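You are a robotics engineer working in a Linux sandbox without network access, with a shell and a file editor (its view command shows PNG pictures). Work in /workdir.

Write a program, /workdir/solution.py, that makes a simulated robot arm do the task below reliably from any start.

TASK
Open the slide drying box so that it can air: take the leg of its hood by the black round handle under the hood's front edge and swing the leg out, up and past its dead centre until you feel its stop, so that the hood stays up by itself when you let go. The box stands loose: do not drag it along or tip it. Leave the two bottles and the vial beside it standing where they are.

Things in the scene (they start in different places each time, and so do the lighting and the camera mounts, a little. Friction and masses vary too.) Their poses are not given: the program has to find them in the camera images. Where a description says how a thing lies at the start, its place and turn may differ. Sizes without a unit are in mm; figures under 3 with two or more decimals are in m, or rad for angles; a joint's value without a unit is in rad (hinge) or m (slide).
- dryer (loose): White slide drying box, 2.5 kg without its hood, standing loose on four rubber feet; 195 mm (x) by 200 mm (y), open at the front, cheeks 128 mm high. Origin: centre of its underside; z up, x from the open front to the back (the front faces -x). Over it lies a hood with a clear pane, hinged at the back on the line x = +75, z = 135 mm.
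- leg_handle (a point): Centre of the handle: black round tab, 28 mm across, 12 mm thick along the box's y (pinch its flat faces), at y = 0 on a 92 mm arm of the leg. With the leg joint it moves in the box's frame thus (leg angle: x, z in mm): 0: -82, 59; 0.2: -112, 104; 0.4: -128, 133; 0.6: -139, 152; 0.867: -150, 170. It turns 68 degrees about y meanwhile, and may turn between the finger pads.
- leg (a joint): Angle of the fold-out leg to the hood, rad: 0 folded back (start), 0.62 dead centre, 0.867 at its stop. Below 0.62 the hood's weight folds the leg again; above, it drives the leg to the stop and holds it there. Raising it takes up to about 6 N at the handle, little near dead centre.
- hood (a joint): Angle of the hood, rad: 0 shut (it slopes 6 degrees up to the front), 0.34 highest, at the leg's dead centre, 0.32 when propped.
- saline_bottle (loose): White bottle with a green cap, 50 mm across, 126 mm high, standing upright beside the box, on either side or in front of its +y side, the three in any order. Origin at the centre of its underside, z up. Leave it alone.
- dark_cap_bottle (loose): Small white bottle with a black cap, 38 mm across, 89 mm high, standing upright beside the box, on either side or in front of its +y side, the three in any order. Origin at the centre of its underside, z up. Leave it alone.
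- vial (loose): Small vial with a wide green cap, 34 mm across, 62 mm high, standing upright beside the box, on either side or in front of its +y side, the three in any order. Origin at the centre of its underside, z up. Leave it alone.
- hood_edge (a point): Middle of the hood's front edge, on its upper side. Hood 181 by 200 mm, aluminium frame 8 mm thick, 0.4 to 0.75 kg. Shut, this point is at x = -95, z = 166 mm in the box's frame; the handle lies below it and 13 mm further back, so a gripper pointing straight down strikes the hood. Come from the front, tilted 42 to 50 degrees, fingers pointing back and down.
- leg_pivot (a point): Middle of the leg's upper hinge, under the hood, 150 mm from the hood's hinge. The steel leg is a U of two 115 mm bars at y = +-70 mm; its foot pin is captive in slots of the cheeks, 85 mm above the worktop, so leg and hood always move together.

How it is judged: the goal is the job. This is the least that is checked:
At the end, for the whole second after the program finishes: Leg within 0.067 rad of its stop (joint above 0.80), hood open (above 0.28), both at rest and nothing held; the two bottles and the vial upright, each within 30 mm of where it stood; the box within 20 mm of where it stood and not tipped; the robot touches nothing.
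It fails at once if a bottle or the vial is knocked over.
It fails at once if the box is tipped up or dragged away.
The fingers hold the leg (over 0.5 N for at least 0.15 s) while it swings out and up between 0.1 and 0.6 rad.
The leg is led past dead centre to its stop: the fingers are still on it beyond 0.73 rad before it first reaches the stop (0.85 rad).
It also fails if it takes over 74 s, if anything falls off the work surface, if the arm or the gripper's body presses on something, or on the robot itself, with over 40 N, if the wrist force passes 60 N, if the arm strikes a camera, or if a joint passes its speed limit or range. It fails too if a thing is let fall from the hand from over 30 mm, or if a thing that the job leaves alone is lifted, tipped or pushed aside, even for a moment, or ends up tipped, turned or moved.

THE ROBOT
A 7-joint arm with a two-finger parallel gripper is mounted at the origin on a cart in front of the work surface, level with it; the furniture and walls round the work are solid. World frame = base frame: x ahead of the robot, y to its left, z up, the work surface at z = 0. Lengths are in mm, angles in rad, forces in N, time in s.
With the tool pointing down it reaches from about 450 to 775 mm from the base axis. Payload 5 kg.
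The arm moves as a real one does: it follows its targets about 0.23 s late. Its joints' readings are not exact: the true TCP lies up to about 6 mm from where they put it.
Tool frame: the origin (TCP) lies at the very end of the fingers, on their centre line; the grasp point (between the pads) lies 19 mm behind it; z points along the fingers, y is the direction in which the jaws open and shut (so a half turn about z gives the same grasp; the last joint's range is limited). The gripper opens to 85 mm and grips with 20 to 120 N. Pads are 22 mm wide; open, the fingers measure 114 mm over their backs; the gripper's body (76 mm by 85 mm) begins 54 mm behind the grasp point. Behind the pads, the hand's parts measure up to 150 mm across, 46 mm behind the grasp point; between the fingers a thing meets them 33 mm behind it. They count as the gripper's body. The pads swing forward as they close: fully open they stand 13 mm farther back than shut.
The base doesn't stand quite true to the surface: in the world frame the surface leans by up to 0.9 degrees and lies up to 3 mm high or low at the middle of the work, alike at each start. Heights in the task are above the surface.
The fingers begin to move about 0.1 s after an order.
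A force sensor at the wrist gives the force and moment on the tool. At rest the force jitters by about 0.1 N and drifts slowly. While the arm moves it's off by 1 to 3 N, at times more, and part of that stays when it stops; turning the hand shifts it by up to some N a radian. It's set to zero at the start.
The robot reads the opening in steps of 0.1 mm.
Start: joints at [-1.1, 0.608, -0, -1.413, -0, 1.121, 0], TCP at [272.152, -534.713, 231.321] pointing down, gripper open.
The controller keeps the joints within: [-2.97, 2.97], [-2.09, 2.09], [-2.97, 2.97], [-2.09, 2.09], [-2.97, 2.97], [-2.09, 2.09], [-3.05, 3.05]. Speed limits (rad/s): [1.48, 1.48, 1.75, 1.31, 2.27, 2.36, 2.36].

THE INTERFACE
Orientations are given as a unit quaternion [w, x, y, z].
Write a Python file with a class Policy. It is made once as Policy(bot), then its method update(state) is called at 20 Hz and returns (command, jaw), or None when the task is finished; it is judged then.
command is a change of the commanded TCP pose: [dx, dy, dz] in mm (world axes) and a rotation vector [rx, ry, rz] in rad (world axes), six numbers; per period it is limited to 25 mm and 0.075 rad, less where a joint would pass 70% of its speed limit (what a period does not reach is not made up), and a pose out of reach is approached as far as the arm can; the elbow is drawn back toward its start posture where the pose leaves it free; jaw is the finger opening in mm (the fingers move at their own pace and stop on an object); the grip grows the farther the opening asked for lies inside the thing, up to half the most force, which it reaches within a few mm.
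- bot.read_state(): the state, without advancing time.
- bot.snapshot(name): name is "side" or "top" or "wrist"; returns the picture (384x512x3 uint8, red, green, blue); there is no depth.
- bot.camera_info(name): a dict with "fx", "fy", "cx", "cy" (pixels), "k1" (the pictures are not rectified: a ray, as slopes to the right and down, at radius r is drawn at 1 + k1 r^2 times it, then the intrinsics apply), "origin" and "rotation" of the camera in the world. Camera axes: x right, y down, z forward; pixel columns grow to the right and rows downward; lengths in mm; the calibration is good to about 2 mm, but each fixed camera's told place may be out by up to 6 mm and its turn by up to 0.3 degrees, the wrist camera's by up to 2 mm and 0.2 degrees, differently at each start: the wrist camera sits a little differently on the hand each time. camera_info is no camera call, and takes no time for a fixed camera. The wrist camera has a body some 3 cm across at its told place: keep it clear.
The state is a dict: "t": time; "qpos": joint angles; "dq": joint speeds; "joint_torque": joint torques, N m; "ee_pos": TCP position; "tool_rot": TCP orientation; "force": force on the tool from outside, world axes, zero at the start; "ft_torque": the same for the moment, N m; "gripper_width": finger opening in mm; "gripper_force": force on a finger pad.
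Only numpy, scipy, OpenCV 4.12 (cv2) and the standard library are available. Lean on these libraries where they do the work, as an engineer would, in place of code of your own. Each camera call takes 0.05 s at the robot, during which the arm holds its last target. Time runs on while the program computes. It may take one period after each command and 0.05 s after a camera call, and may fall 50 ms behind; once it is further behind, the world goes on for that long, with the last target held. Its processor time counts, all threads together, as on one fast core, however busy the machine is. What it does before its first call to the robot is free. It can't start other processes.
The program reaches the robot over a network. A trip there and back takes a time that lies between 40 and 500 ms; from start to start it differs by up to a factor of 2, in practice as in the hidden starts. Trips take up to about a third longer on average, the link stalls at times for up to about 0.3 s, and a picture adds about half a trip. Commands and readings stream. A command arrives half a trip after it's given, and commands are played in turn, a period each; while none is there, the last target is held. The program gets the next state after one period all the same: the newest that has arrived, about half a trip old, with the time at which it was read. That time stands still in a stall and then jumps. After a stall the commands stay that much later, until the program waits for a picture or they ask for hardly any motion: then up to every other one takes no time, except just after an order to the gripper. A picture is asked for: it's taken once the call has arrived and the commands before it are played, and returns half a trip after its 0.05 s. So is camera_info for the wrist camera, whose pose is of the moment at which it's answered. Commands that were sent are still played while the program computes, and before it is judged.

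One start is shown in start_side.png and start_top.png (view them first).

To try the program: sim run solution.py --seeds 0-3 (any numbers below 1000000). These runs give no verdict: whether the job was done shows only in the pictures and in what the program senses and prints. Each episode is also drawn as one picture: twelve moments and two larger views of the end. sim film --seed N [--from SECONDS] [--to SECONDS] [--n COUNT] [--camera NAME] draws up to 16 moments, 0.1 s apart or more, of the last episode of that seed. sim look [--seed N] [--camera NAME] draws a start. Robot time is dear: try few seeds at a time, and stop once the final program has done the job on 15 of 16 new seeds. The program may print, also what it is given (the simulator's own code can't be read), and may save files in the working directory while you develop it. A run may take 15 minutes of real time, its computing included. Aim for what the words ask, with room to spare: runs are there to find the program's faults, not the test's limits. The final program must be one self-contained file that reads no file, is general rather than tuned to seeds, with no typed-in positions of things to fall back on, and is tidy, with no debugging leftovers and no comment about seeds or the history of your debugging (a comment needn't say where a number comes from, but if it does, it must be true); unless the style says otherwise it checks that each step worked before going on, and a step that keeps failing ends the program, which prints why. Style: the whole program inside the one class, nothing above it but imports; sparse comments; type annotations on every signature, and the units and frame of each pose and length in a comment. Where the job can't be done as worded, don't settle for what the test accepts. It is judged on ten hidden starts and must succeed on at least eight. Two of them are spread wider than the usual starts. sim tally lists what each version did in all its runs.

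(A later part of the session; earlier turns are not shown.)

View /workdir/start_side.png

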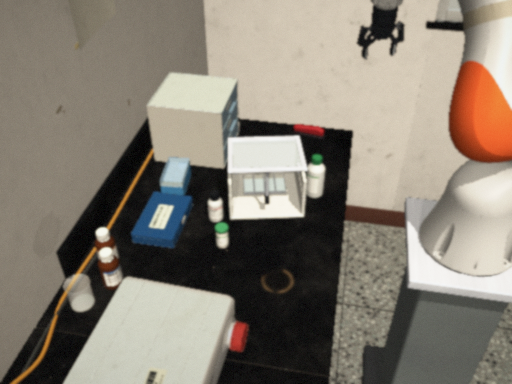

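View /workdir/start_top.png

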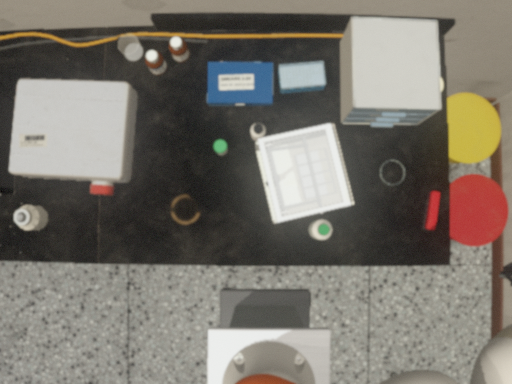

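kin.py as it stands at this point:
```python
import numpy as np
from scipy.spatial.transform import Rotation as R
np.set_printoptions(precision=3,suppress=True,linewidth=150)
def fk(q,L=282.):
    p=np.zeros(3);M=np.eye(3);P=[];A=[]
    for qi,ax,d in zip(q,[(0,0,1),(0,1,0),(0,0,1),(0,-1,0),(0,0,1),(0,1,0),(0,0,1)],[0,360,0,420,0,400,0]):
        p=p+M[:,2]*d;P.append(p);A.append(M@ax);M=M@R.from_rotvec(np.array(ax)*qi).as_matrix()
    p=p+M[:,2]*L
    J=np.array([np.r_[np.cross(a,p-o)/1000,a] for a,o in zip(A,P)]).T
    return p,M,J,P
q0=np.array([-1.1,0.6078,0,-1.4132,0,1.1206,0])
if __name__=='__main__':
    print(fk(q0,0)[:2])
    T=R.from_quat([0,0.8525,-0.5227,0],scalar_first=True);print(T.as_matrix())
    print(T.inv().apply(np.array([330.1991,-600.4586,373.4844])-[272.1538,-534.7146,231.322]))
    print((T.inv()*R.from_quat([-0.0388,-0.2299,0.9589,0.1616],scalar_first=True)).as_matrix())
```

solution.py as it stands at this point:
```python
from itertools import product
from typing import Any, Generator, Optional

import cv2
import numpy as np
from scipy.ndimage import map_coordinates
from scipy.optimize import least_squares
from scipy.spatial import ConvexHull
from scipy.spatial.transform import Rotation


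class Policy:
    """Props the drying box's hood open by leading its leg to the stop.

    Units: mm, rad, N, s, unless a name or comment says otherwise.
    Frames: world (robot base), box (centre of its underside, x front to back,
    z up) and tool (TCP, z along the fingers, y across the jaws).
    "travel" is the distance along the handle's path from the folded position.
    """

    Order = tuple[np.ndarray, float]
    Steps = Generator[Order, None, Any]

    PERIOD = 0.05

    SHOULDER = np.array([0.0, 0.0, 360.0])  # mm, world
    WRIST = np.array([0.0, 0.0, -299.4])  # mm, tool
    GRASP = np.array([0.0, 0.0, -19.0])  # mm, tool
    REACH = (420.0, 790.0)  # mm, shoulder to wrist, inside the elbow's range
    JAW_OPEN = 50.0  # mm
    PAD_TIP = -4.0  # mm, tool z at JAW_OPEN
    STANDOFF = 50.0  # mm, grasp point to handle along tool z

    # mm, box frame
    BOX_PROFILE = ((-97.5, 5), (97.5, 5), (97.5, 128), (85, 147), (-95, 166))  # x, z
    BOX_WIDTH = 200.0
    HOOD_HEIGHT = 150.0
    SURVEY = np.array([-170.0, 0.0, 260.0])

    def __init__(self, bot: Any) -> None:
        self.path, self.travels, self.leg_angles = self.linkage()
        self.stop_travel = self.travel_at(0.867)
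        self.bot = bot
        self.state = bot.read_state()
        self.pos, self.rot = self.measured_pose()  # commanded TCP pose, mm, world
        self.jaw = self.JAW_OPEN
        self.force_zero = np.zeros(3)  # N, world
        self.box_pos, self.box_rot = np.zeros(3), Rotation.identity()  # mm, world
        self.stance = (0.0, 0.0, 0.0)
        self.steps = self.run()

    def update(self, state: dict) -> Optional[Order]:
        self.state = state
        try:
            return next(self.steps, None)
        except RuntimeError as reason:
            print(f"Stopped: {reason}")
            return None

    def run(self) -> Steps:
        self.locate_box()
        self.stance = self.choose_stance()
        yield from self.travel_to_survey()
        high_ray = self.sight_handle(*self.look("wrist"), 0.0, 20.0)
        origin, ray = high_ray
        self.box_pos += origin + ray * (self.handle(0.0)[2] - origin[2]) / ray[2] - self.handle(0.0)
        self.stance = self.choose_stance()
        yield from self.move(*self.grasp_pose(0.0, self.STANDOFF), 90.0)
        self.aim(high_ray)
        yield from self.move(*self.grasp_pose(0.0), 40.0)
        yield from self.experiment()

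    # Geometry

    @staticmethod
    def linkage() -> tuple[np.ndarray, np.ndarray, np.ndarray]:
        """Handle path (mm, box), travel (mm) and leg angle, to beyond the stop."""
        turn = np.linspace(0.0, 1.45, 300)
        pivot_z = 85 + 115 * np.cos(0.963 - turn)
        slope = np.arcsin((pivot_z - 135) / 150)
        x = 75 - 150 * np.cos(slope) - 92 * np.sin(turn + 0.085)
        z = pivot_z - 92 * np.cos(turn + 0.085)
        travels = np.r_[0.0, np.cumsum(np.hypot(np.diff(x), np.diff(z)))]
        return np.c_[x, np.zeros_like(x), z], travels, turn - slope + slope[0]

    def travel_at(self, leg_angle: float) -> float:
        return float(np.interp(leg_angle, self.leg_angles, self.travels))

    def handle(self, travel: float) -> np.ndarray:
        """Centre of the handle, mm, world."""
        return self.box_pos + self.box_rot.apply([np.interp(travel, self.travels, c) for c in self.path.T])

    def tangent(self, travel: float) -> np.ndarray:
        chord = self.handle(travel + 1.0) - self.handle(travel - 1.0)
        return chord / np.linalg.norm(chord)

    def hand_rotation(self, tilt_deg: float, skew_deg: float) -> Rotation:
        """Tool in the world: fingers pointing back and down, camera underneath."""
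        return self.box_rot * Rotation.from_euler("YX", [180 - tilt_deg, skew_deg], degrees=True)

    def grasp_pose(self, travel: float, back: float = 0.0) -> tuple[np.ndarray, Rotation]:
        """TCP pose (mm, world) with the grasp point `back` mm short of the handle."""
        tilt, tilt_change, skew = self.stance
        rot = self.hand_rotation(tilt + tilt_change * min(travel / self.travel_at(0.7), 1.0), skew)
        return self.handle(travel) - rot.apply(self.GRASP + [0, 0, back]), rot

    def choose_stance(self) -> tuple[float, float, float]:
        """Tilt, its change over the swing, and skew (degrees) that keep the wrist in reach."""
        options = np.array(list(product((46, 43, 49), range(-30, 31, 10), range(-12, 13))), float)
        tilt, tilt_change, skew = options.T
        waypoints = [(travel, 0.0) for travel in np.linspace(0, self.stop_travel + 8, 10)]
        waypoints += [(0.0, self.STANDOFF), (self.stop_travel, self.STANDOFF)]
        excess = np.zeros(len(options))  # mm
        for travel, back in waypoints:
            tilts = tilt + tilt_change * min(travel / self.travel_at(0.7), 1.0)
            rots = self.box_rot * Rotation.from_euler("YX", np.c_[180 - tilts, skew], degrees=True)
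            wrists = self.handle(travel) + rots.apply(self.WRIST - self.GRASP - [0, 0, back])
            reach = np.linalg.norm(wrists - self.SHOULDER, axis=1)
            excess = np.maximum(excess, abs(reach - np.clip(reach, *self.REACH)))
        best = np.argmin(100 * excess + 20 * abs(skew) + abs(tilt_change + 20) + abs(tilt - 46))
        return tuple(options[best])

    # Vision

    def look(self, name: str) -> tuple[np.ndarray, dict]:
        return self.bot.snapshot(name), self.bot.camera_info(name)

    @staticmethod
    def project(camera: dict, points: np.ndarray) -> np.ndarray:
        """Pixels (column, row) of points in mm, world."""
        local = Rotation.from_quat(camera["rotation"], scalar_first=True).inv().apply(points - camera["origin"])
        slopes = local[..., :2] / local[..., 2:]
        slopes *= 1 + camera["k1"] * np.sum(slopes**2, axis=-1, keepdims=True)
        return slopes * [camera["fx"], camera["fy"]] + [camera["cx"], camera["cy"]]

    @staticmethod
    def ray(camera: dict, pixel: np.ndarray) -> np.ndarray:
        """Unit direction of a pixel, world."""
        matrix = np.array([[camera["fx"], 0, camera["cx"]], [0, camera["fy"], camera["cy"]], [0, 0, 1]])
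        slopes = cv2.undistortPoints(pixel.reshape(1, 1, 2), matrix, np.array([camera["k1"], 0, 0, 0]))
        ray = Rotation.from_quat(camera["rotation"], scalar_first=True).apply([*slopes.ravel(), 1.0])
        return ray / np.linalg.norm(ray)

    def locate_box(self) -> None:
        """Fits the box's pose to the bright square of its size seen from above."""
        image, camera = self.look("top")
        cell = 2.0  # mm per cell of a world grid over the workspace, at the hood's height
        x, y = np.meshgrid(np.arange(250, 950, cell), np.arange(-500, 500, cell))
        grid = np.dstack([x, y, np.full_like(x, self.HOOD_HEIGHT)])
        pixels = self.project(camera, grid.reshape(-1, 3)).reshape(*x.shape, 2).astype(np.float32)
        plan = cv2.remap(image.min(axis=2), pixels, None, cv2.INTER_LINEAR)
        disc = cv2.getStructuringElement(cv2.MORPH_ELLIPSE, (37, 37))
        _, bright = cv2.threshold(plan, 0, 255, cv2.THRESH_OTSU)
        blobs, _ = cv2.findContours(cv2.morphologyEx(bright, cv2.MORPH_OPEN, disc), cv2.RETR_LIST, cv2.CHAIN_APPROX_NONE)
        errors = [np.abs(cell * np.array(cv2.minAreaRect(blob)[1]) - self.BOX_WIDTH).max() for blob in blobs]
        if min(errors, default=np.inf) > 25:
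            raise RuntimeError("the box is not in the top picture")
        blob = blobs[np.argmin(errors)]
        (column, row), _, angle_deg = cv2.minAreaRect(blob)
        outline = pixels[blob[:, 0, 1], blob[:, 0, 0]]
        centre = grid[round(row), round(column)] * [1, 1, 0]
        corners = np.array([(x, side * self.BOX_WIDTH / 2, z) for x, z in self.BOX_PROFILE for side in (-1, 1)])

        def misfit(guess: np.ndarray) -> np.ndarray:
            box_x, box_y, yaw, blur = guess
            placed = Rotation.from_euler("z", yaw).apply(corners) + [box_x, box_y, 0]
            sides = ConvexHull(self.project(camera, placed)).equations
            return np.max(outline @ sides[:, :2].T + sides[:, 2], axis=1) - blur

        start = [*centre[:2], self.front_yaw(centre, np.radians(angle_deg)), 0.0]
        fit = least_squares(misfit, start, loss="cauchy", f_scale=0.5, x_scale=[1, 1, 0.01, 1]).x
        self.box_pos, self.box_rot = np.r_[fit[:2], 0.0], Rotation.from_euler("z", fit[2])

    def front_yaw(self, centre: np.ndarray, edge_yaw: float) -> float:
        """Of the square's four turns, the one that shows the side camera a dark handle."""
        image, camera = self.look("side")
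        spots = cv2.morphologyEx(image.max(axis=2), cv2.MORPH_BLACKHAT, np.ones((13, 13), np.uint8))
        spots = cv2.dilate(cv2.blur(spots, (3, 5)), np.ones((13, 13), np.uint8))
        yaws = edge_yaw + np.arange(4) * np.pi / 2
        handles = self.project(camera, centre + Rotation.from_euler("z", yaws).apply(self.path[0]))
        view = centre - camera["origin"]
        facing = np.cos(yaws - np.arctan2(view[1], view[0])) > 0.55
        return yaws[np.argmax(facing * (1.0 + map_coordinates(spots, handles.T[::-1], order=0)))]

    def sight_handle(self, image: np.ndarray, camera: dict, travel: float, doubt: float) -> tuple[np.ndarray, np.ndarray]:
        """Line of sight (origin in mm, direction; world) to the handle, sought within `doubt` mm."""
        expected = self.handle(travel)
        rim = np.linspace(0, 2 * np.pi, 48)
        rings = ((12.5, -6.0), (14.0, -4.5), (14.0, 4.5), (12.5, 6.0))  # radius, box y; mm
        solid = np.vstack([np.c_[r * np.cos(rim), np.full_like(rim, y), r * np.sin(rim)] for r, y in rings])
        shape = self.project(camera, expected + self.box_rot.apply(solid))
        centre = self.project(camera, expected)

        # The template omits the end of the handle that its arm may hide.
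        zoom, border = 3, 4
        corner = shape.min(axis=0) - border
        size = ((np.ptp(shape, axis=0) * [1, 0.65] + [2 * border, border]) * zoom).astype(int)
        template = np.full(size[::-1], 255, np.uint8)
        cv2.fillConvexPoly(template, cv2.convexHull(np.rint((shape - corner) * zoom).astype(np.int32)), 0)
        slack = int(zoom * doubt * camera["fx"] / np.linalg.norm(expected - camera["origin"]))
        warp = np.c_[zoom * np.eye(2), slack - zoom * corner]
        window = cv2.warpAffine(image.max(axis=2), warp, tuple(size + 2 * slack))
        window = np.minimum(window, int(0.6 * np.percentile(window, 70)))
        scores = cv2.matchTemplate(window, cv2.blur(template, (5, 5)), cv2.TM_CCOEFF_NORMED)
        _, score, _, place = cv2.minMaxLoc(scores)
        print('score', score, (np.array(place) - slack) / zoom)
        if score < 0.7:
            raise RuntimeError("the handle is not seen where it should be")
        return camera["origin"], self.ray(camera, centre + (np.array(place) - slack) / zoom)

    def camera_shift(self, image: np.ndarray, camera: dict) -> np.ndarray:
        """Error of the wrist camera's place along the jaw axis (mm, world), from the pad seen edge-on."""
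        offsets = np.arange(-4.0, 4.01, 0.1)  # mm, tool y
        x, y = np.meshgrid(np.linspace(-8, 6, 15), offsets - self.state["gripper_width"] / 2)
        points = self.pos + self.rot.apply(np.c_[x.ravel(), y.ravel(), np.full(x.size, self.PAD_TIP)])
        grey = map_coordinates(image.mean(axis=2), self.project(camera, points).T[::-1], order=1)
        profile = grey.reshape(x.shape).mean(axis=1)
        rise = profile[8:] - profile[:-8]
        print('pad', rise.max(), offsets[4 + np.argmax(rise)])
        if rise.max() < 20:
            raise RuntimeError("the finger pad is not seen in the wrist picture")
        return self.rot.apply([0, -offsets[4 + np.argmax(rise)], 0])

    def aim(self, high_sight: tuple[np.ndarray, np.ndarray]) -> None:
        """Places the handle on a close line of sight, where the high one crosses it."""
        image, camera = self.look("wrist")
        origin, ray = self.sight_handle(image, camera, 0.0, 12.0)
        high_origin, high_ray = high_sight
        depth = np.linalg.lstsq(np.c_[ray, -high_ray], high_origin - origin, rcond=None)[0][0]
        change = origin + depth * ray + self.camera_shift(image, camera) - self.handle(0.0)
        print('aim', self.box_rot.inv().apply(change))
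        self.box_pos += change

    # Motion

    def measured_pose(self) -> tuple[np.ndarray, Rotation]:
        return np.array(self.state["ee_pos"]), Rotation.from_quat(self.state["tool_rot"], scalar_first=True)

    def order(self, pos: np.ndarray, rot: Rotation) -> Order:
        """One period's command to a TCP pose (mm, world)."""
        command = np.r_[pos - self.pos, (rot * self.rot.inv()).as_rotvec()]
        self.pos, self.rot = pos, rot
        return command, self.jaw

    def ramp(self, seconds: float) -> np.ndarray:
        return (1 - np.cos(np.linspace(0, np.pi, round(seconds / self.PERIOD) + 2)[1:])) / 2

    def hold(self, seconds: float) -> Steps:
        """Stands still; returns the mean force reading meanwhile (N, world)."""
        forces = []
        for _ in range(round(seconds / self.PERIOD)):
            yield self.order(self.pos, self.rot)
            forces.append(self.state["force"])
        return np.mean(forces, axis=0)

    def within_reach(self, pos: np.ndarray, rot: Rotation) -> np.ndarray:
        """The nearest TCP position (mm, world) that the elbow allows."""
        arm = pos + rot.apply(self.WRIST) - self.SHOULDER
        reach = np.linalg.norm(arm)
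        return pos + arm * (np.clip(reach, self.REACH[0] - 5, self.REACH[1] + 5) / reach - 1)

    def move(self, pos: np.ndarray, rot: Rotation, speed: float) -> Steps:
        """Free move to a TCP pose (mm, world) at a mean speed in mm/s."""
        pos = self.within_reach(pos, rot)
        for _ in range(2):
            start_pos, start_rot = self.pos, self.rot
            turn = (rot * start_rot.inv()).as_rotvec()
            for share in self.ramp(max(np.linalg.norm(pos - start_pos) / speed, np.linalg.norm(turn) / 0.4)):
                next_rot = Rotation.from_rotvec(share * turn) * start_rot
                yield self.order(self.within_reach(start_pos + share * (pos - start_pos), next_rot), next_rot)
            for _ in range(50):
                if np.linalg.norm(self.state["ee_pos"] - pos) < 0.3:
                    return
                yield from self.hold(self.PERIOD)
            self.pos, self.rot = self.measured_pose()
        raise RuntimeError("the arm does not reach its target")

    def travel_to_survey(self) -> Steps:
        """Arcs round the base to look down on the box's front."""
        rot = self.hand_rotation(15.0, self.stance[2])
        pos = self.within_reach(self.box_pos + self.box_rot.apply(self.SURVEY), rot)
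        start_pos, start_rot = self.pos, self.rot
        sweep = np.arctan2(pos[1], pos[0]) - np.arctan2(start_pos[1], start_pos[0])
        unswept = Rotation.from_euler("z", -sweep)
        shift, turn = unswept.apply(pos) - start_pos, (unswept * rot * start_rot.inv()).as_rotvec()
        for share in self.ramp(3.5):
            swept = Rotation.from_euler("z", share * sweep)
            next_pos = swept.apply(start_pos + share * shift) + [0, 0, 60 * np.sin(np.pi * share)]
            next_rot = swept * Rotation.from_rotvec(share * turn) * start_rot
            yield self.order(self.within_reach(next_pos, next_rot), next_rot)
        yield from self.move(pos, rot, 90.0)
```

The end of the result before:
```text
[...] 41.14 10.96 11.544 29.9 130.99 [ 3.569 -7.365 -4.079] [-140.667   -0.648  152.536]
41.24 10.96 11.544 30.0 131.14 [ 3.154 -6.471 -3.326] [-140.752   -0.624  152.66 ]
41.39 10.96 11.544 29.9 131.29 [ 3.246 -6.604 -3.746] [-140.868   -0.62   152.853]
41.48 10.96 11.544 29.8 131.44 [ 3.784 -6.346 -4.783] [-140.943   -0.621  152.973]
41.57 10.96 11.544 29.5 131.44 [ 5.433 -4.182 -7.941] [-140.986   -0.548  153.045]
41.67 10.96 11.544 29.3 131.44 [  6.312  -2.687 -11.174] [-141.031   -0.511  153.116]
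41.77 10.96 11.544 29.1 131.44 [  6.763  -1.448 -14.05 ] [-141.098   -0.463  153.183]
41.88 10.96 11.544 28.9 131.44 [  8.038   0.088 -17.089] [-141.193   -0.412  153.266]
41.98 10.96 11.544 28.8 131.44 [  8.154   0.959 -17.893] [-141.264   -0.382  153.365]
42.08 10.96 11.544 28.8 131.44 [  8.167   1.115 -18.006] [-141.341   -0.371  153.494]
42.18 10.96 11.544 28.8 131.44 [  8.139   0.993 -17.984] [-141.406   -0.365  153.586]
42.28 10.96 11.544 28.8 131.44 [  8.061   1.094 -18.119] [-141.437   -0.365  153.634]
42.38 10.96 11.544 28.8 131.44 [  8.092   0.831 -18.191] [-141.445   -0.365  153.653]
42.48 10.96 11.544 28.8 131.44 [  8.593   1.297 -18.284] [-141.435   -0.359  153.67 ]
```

```bash
cd /workdir; python3 - <<'E'
s=open('solution.py').read()
a=s.index("    def run(self)");b=s.index("    # Geometry")
s=s[:a]+'''    # The job

    def run(self) -> Steps:
        self.locate_box()
        self.stance = self.choose_stance()
        yield from self.arc_to(*self.survey_pose())
        for tries_left in (2, 1, 0):
            try:
                yield from self.approach()
                yield from self.pinch()
                yield from self.swing_out()
                yield from self.feel_stop()
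                break
            except RuntimeError as reason:
                yield from self.let_go()
                if not tries_left or self.travel > 0 or self.state["t"] > self.LAST_RETRY:
                    raise
                print(f"Trying again: {reason}")
        yield from self.let_go()
        self.check_propped()

    def approach(self) -> Steps:
        """Sights the handle from above and from close by, then puts the pads round it."""
        yield from self.move(*self.survey_pose(), 90.0)
        high_origin, high_ray = self.sight_handle(*self.look("wrist"), 20.0)
        depth = (self.handle(0.0)[2] - high_origin[2]) / high_ray[2]
        self.box_pos += high_origin + depth * high_ray - self.handle(0.0)
        self.stance = self.choose_stance()

        yield from self.move(*self.grasp_pose(0.0, self.STANDOFF), 90.0)
        image, camera = self.look("wrist")
        origin, ray = self.sight_handle(image, camera, 12.0)
        depth, high_depth = np.linalg.lstsq(np.c_[ray, -high_ray], high_origin - origin)[0]
        print('miss',np.linalg.norm(origin + depth * ray - high_origin - high_depth * high_ray)) #DBG
        if np.linalg.norm(origin + depth * ray - high_origin - high_depth * high_ray) > 5.0:
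            raise RuntimeError("the two views of the handle disagree")
        self.box_pos += origin + depth * ray + self.camera_shift(image, camera) - self.handle(0.0)
        yield from self.move(*self.grasp_pose(0.0), 40.0)

    def pinch(self) -> Steps:
        snug = self.HANDLE_THICKNESS - 0.8 + 20 * abs(np.sin(np.radians(self.stance[2])))  # mm
        self.jaw = snug + 8.0
        yield from self.hold(0.3)
        self.force_zero = yield from self.hold(0.4)
        for self.jaw in snug + 8.0 * np.linspace(1, 0, 30) ** 2:
            yield self.comply()
        for tick in range(100):
            yield self.comply(self.FIRM_GRIP if tick > 20 else None)
            if tick > 30 and self.holding() and self.state["gripper_force"] > 0.7 * self.FIRM_GRIP:
                return
        raise RuntimeError("the fingers did not close on the handle")

    def swing_out(self) -> Steps:
        """Leads the leg past its dead centre to just short of the stop."""
        loads = deque([0.0] * 4, maxlen=4)
        for share in self.ramp(11.0):
            self.travel = share * (self.stop_travel - 3.0)
            yield self.comply(self.FIRM_GRIP)
            loads.append(np.linalg.norm(self.load()))
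            if not self.holding():
                raise RuntimeError("the handle slipped out of the fingers")
            if min(loads) > self.MOST_LOAD:
                raise RuntimeError("the leg resists too hard")

    def feel_stop(self) -> Steps:
        """Creeps on until the pull rises, gripping so lightly that the pads slip before the box lifts."""
        for _ in range(60):
            yield self.comply(self.LIGHT_GRIP)
        pulls = []
        while self.travel < self.stop_travel + 7.0 and self.state["t"] < self.LAST_RELEASE:
            self.travel += self.CREEP * self.PERIOD
            yield self.comply(self.LIGHT_GRIP)
            pulls.append(-self.load() @ self.tangent(self.travel))
            if min(pulls[-3:]) > np.median(pulls) + self.STOP_PULL:
                print('stop at',self.travel-self.stop_travel,np.median(pulls)) #DBG
                return
        raise RuntimeError("the leg's stop was not felt")

    def let_go(self) -> Steps:
        """Opens and backs off, first lowering a leg that would fall."""
        if self.jaw == self.JAW_OPEN:
            return
        if 0 < self.travel < self.travel_at(0.75 if self.holding() else 0.5):
            if not self.holding():
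                self.jaw = self.JAW_OPEN
            for self.travel in self.travel * (1 - self.ramp(1.0 + self.travel / 30.0)):
                yield self.comply()
        for self.jaw in self.jaw + (self.JAW_OPEN - self.jaw) * self.ramp(0.6):
            yield self.order(self.pos, self.rot)
        self.jaw = self.JAW_OPEN
        if not (yield from self.wait_for(lambda: self.state["gripper_width"] > self.JAW_OPEN - 5)):
            raise RuntimeError("the fingers do not open")
        yield from self.move(*self.grasp_pose(self.travel, self.STANDOFF), 50.0)

    def check_propped(self) -> None:
        self.travel = self.stop_travel
        origin, ray = self.sight_handle(*self.look("wrist"), 12.0)
        axes = np.c_[self.tangent(self.travel), ray]
        short = np.linalg.lstsq(axes, self.handle(self.travel) - origin)[0][0]  # mm
        if abs(short) > 4.0:
            raise RuntimeError(f"the released handle lies {short:.1f} mm short of the stop")
        print(f"The hood stays up: stop felt, released handle seen {abs(short):.1f} mm from its place at the stop.")

    # Touch

    def load(self) -> np.ndarray:
        """Force of the leg on the hand, N, world."""
        return self.state["force"] - self.force_zero

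    def holding(self) -> bool:
        return self.state["gripper_force"] > 2.0 and 9.0 < self.state["gripper_width"] < 20.0

    def comply(self, grip: Optional[float] = None) -> Order:
        """Follows the handle's path, shifting it to relieve forces across it, and trims the grip (N)."""
        sideways = self.box_rot.apply([0, 1, 0])
        across = np.array([sideways, np.cross(sideways, self.tangent(self.travel))])
        self.box_pos += self.PERIOD * (self.GIVE * (across @ self.load())) @ across
        if grip is not None:
            self.jaw += self.PERIOD * self.GRIP_GAIN * (self.state["gripper_force"] - grip)
        return self.order(*self.grasp_pose(self.travel))

'''+s[b:]
s=s.replace("from itertools","from collections import deque\nfrom itertools").replace("Any, Generator","Any, Callable, Generator")
s=s.replace('''    PERIOD = 0.05
''','''    PERIOD = 0.05
    LAST_RETRY = 32.0
    LAST_RELEASE = 65.0
''')
s=s.replace('''    # mm, box frame
''','''    FIRM_GRIP = 25.0
    LIGHT_GRIP = 6.0
    MOST_LOAD = 18.0
    STOP_PULL = 2.5
    CREEP = 0.5  # mm/s
    GRIP_GAIN = 0.015  # mm/s per N
    GIVE = np.array([0.05, 0.02])  # mm/s per N: along box y, and across the path in its plane

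    # mm, box frame
    HANDLE_THICKNESS = 12.0
''')
s=s.replace('''        self.stance = (0.0, 0.0, 0.0)
''','''        self.stance = (0.0, 0.0, 0.0)
        self.travel = 0.0
''')
a=s.index("    def aim(");b=s.index("    # Motion");s=s[:a]+s[b:]
s=s.replace("camera: dict, travel: float, doubt","camera: dict, doubt").replace("expected = self.handle(travel)","expected = self.handle(self.travel)")
s=s.replace("/ zoom)\n        if score","/ zoom) #DBG\n        if score").replace("np.argmax(rise)])\n        if rise","np.argmax(rise)]) #DBG\n        if rise")
s=s.replace('''            for _ in range(50):
                if np.linalg.norm(self.state["ee_pos"] - pos) < 0.3:
                    return
                yield from self.hold(self.PERIOD)
''','''            if (yield from self.wait_for(lambda: np.linalg.norm(self.state["ee_pos"] - pos) < 0.3)):
                return
''')
s=s.replace('''    def within_reach(''','''    def wait_for(self, condition: Callable[[], bool]) -> Steps:
        """Stands still until the condition holds; returns whether it did in time."""
        for _ in range(50):
            if condition():
                return True
            yield self.order(self.pos, self.rot)
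        return False

    def within_reach(''')
s=s.replace('''    def travel_to_survey(self) -> Steps:
        """Arcs round the base to look down on the box's front."""
        rot = self.hand_rotation(15.0, self.stance[2])
        pos = self.within_reach(self.box_pos + self.box_rot.apply(self.SURVEY), rot)
''','''    def arc_to(self, pos: np.ndarray, rot: Rotation) -> Steps:
        """Swings round the base, high over the worktop, to a TCP pose (mm, world)."""
''').replace('''        yield from self.move(pos, rot, 90.0)
''','')
s=s.replace('''    def choose_stance(''','''    def survey_pose(self) -> tuple[np.ndarray, Rotation]:
        """TCP pose (mm, world) that looks down on the box's front."""
        return self.box_pos + self.box_rot.apply(self.SURVEY), self.hand_rotation(15.0, self.stance[2])

    def choose_stance(''')
open('src.py','w').write(s)
E
cat > mk.sh <<'E'
grep -v '#DBG' src.py > solution.py; cat src.py wrap.txt > dev.py
E
sh mk.sh; sim run dev.py --seeds 1-2 | tee o.txt;  sim run dev.py --seeds 35 | tee -a o.txt; python3 plot.py $(grep -o 'run_[0-9]*' o.txt | cut -c5-)
```

View /workdir/m.png

```text
seed 1: ran (45.62 s)
  peaks (forces smoothed over 0.04 s; joint_speed as a share of its limit): {'wrist_N': 9.42, 'joint_speed': 0.36}
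  printed:
    score 0.9434341788291931 [0.67 8.33]
    score 0.963905394077301 [-0.67  4.33]
    miss 0.45431221825484125
    pad 166.53027755130526 -0.7999999999999972
    stop at 0.22500000000073328 0.716554796192327
    score 0.9254723191261292 [-1. -3.]
    Stopped: the released handle lies 4.4 mm short of the stop
    d/run_40352.pkl (np.float64(46.0), np.float64(-20.0), np.float64(0.0)) [572.97 -29.51   2.95] [  0.     0.   -74.56]
seed 2: ran (46.21 s)
  peaks (forces smoothed over 0.04 s; joint_speed as a share of its limit): {'wrist_N': 9.94, 'joint_speed': 0.4}
  printed:
    score 0.940750002861023 [-6.67  3.33]
    score 0.970465898513794 [-0.33  5.33]
    miss 0.3941544114656486
    pad 145.72748051381862 0.8000000000000043
    stop at 0.5250000000008015 0.9462161927366458
    score 0.9375389218330383 [ 2.33 -2.33]
    The hood stays up: stop felt, released handle seen 2.0 mm from its place at the stop.
    d/run_38968.pkl (np.float64(46.0), np.float64(-20.0), np.float64(0.0)) [533.8   27.04   3.69] [  0.     0.   -90.06]
seed 1 drawn, picture: /workdir/pics/film_6_1.png
seed 2 drawn, picture: /workdir/pics/film_6_2.png
2 run
seed 35: ran (42.98 s)
  peaks (forces smoothed over 0.04 s; joint_speed as a share of its limit): {'wrist_N': 10.65, 'joint_speed': 0.3}
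  printed:
    score 0.9543231129646301 [3.67 4.  ]
    score 0.9196183681488037 [0.   3.33]
    miss 0.007757982678548763
    pad 140.58888820831436 1.100000000000005
    stop at 0.2000000000007276 2.0167391460620747
    score 0.9578896760940552 [ 2.33 -2.33]
    Stopped: the released handle lies 4.5 mm short of the stop
    d/run_39864.pkl (np.float64(43.0), np.float64(-30.0), np.float64(4.0)) [496.66 -75.74   1.95] [  0.     0.   -60.37]
seed 35 drawn, picture: /workdir/pics/film_7_35.png
1 run
```

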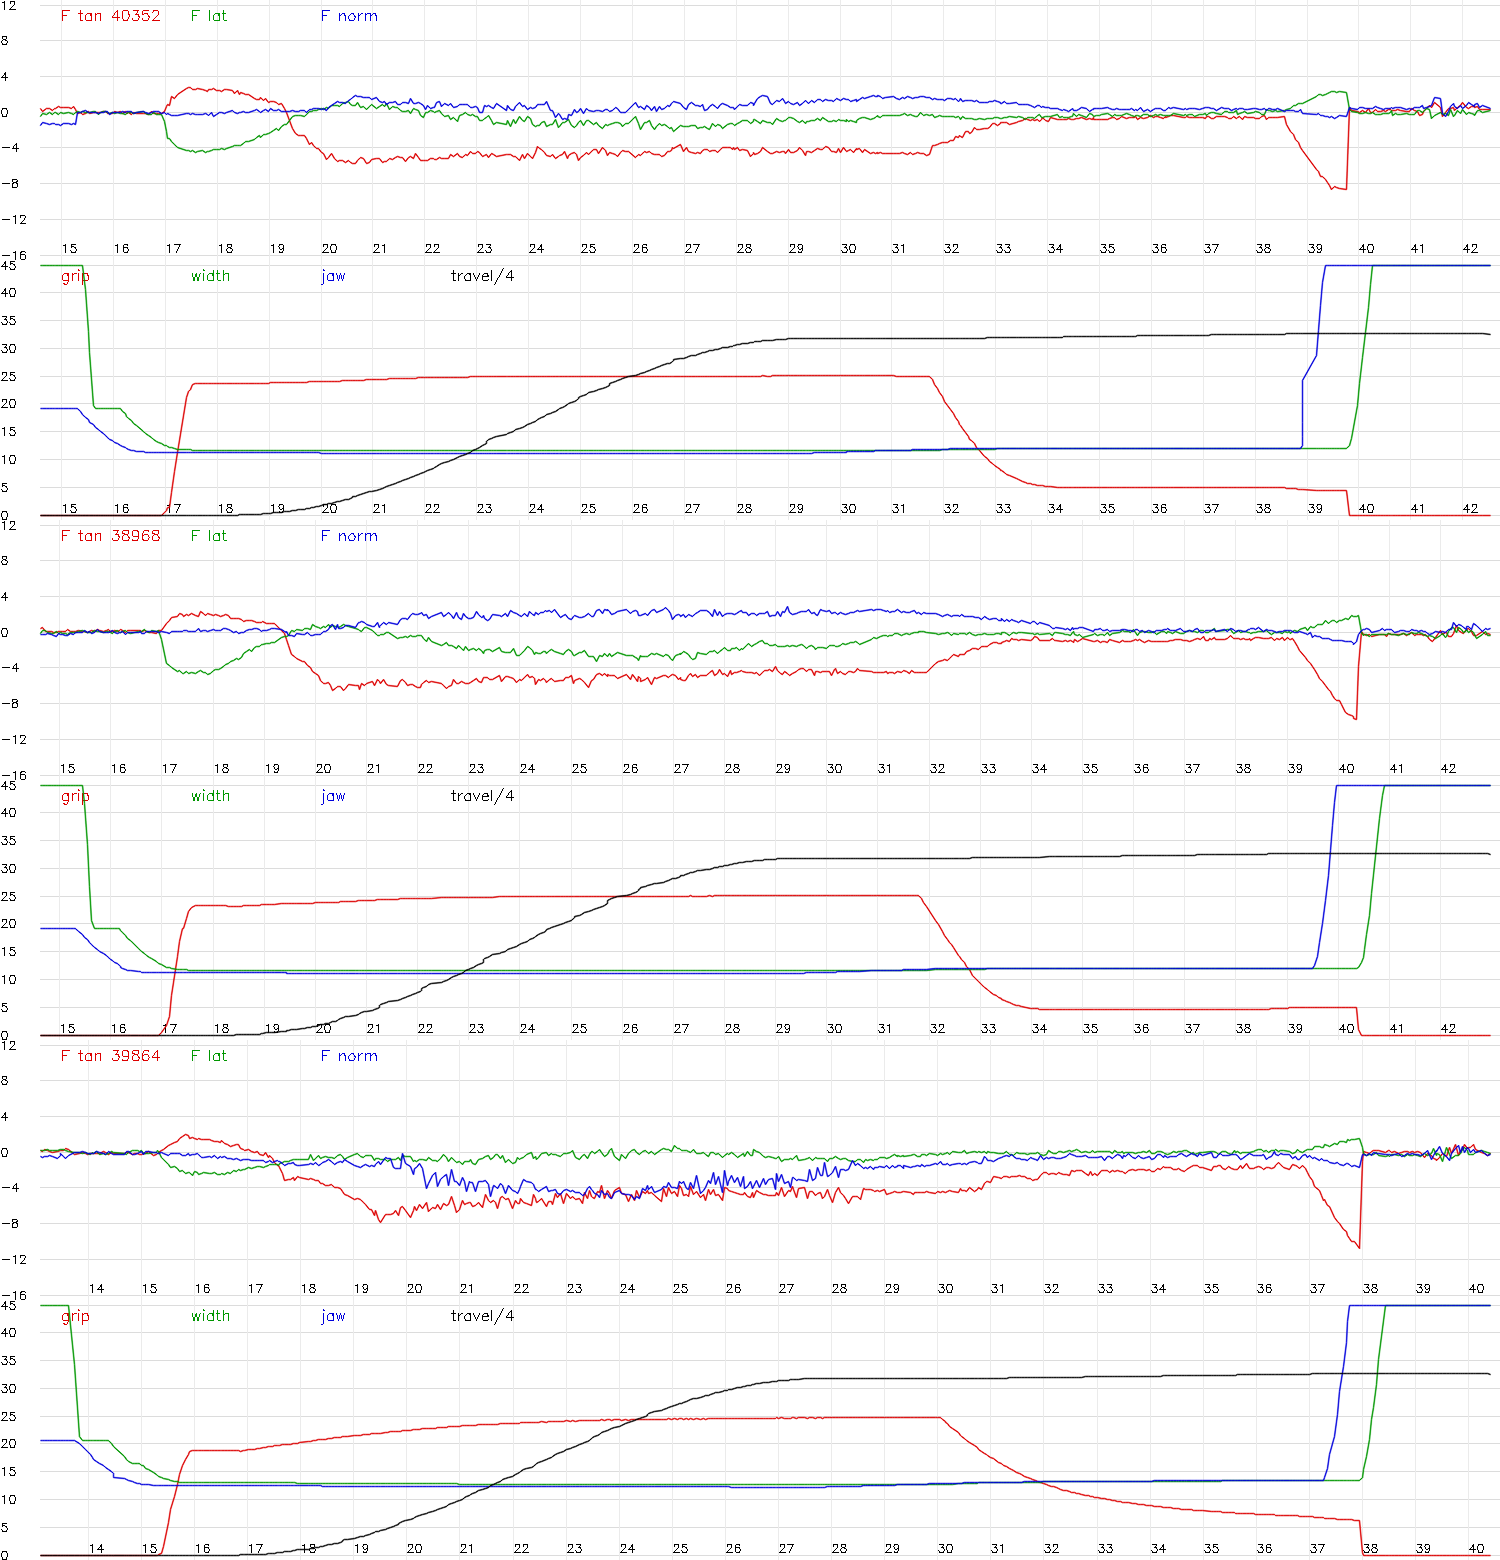

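```bash
cd /workdir; cat > foot.py <<'E'
import sys,cv2,pickle
from kin import *
from solution import Policy as P
p,t,legs=P.linkage();turn=np.linspace(0,1.45,300)
out=[]
for n,k in [('40372',-2),('40372',-1),('40352',-1),('38968',-1),('39864',-1),('39864',2)]:
    log,pics,bp,bq=pickle.load(open(f'd/run_{n}.pkl','rb'));B=R.from_quat(bq)
    _,im,cam,st=pics[k];z=cv2.resize(im[...,::-1],None,fx=3,fy=3,interpolation=2)
    for leg,c in ((.867,(0,255,0)),(.8,(0,0,255))):
        ph=np.interp(leg,legs,turn);pz=85+115*np.cos(.963-ph);x=75-np.sqrt(150**2-(pz-135)**2)+115*np.sin(.963-ph)
        u=(P.project(cam,bp+B.apply([[x,-50,85],[x,-15,85]]))*3+1).astype(int);cv2.line(z,u[0],u[1],c)
    out.append(z[400:900,500:1150])
cv2.imwrite('m.png',np.vstack([np.hstack(out[:3]),np.hstack(out[3:])]))
log=pickle.load(open('d/run_38968.pkl','rb'))[0]
for l in log[::6]:
    if 28<l['t']<35:print(round(l['t'],2),round(l['jaw'],2),l['gripper_width'],l['gripper_force'])
E
python3 foot.py
cat >> dist.py <<'E'
acc=[]
for s in range(60):
    im=cv2.imread(f'pics/look_{s+8}.png');k,d=sift.detectAndCompute(cv2.cvtColor(im,6),None)
    mm=[a for a,b in cv2.BFMatcher().knnMatch(d,d0,k=2) if a.distance<.7*b.distance and k0[a.trainIdx].pt[1]<270]
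    H,_=cv2.findHomography(np.float32([k[a.queryIdx].pt for a in mm]),np.float32([k0[a.trainIdx].pt for a in mm]),cv2.RANSAC,2)
    X,Y=np.meshgrid(np.arange(-300,200,.5),np.arange(250,-250,-.5))
    m=proj(R.from_euler('z',out[s][2],degrees=True).apply(np.c_[X.ravel(),Y.ravel(),np.full(X.size,90)])+[*out[s][:2],0]).reshape(*X.shape,2).astype('f4')
    acc.append(cv2.remap(cv2.warpPerspective(im,H,(512,384)),m,None,1))
a=np.max(acc,0)//2+np.mean(acc,0).astype('u1')//2;a[::100]=(0,0,255);a[:,::100]=(0,0,255);cv2.imwrite('m2.png',a)
E
python3 dist.py >/dev/null
```

View /workdir/m.png

View /workdir/m2.png

```text
28.01 11.12 11.655000000000001 25.029790699481964
28.29 11.12 11.655000000000001 25.044046640396118
28.58 11.12 11.655000000000001 25.045844614505768
28.88 11.12 11.655000000000001 25.079315900802612
29.18 11.12 11.655000000000001 25.085610151290894
29.5 11.13 11.655000000000001 25.10166049003601
29.77 11.22 11.655000000000001 25.103604197502136
30.1 11.3 11.655000000000001 25.09436398744583
30.37 11.39 11.655000000000001 25.098706483840942
30.63 11.48 11.655000000000001 25.143962502479553
30.97 11.56 11.655000000000001 25.11821150779724
31.28 11.65 11.655000000000001 25.109818875789642
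31.61 11.73 11.655000000000001 25.10345846414566
31.79 11.82 11.655000000000001 25.098828971385956
32.17 11.9 11.766 19.85824942588806
32.48 11.95 11.766 15.68810373544693
32.73 11.98 11.877 12.415572255849838
33.08 12.0 11.877 8.636617362499237
33.41 12.0 11.988 6.520821377635002
33.61 12.01 11.988 5.679744556546211
33.99 12.0 11.988 4.828202426433563
34.17 12.0 11.988 4.671444743871689
34.6 11.99 11.988 4.607776924967766
34.83 11.98 11.988 4.601995199918747
```

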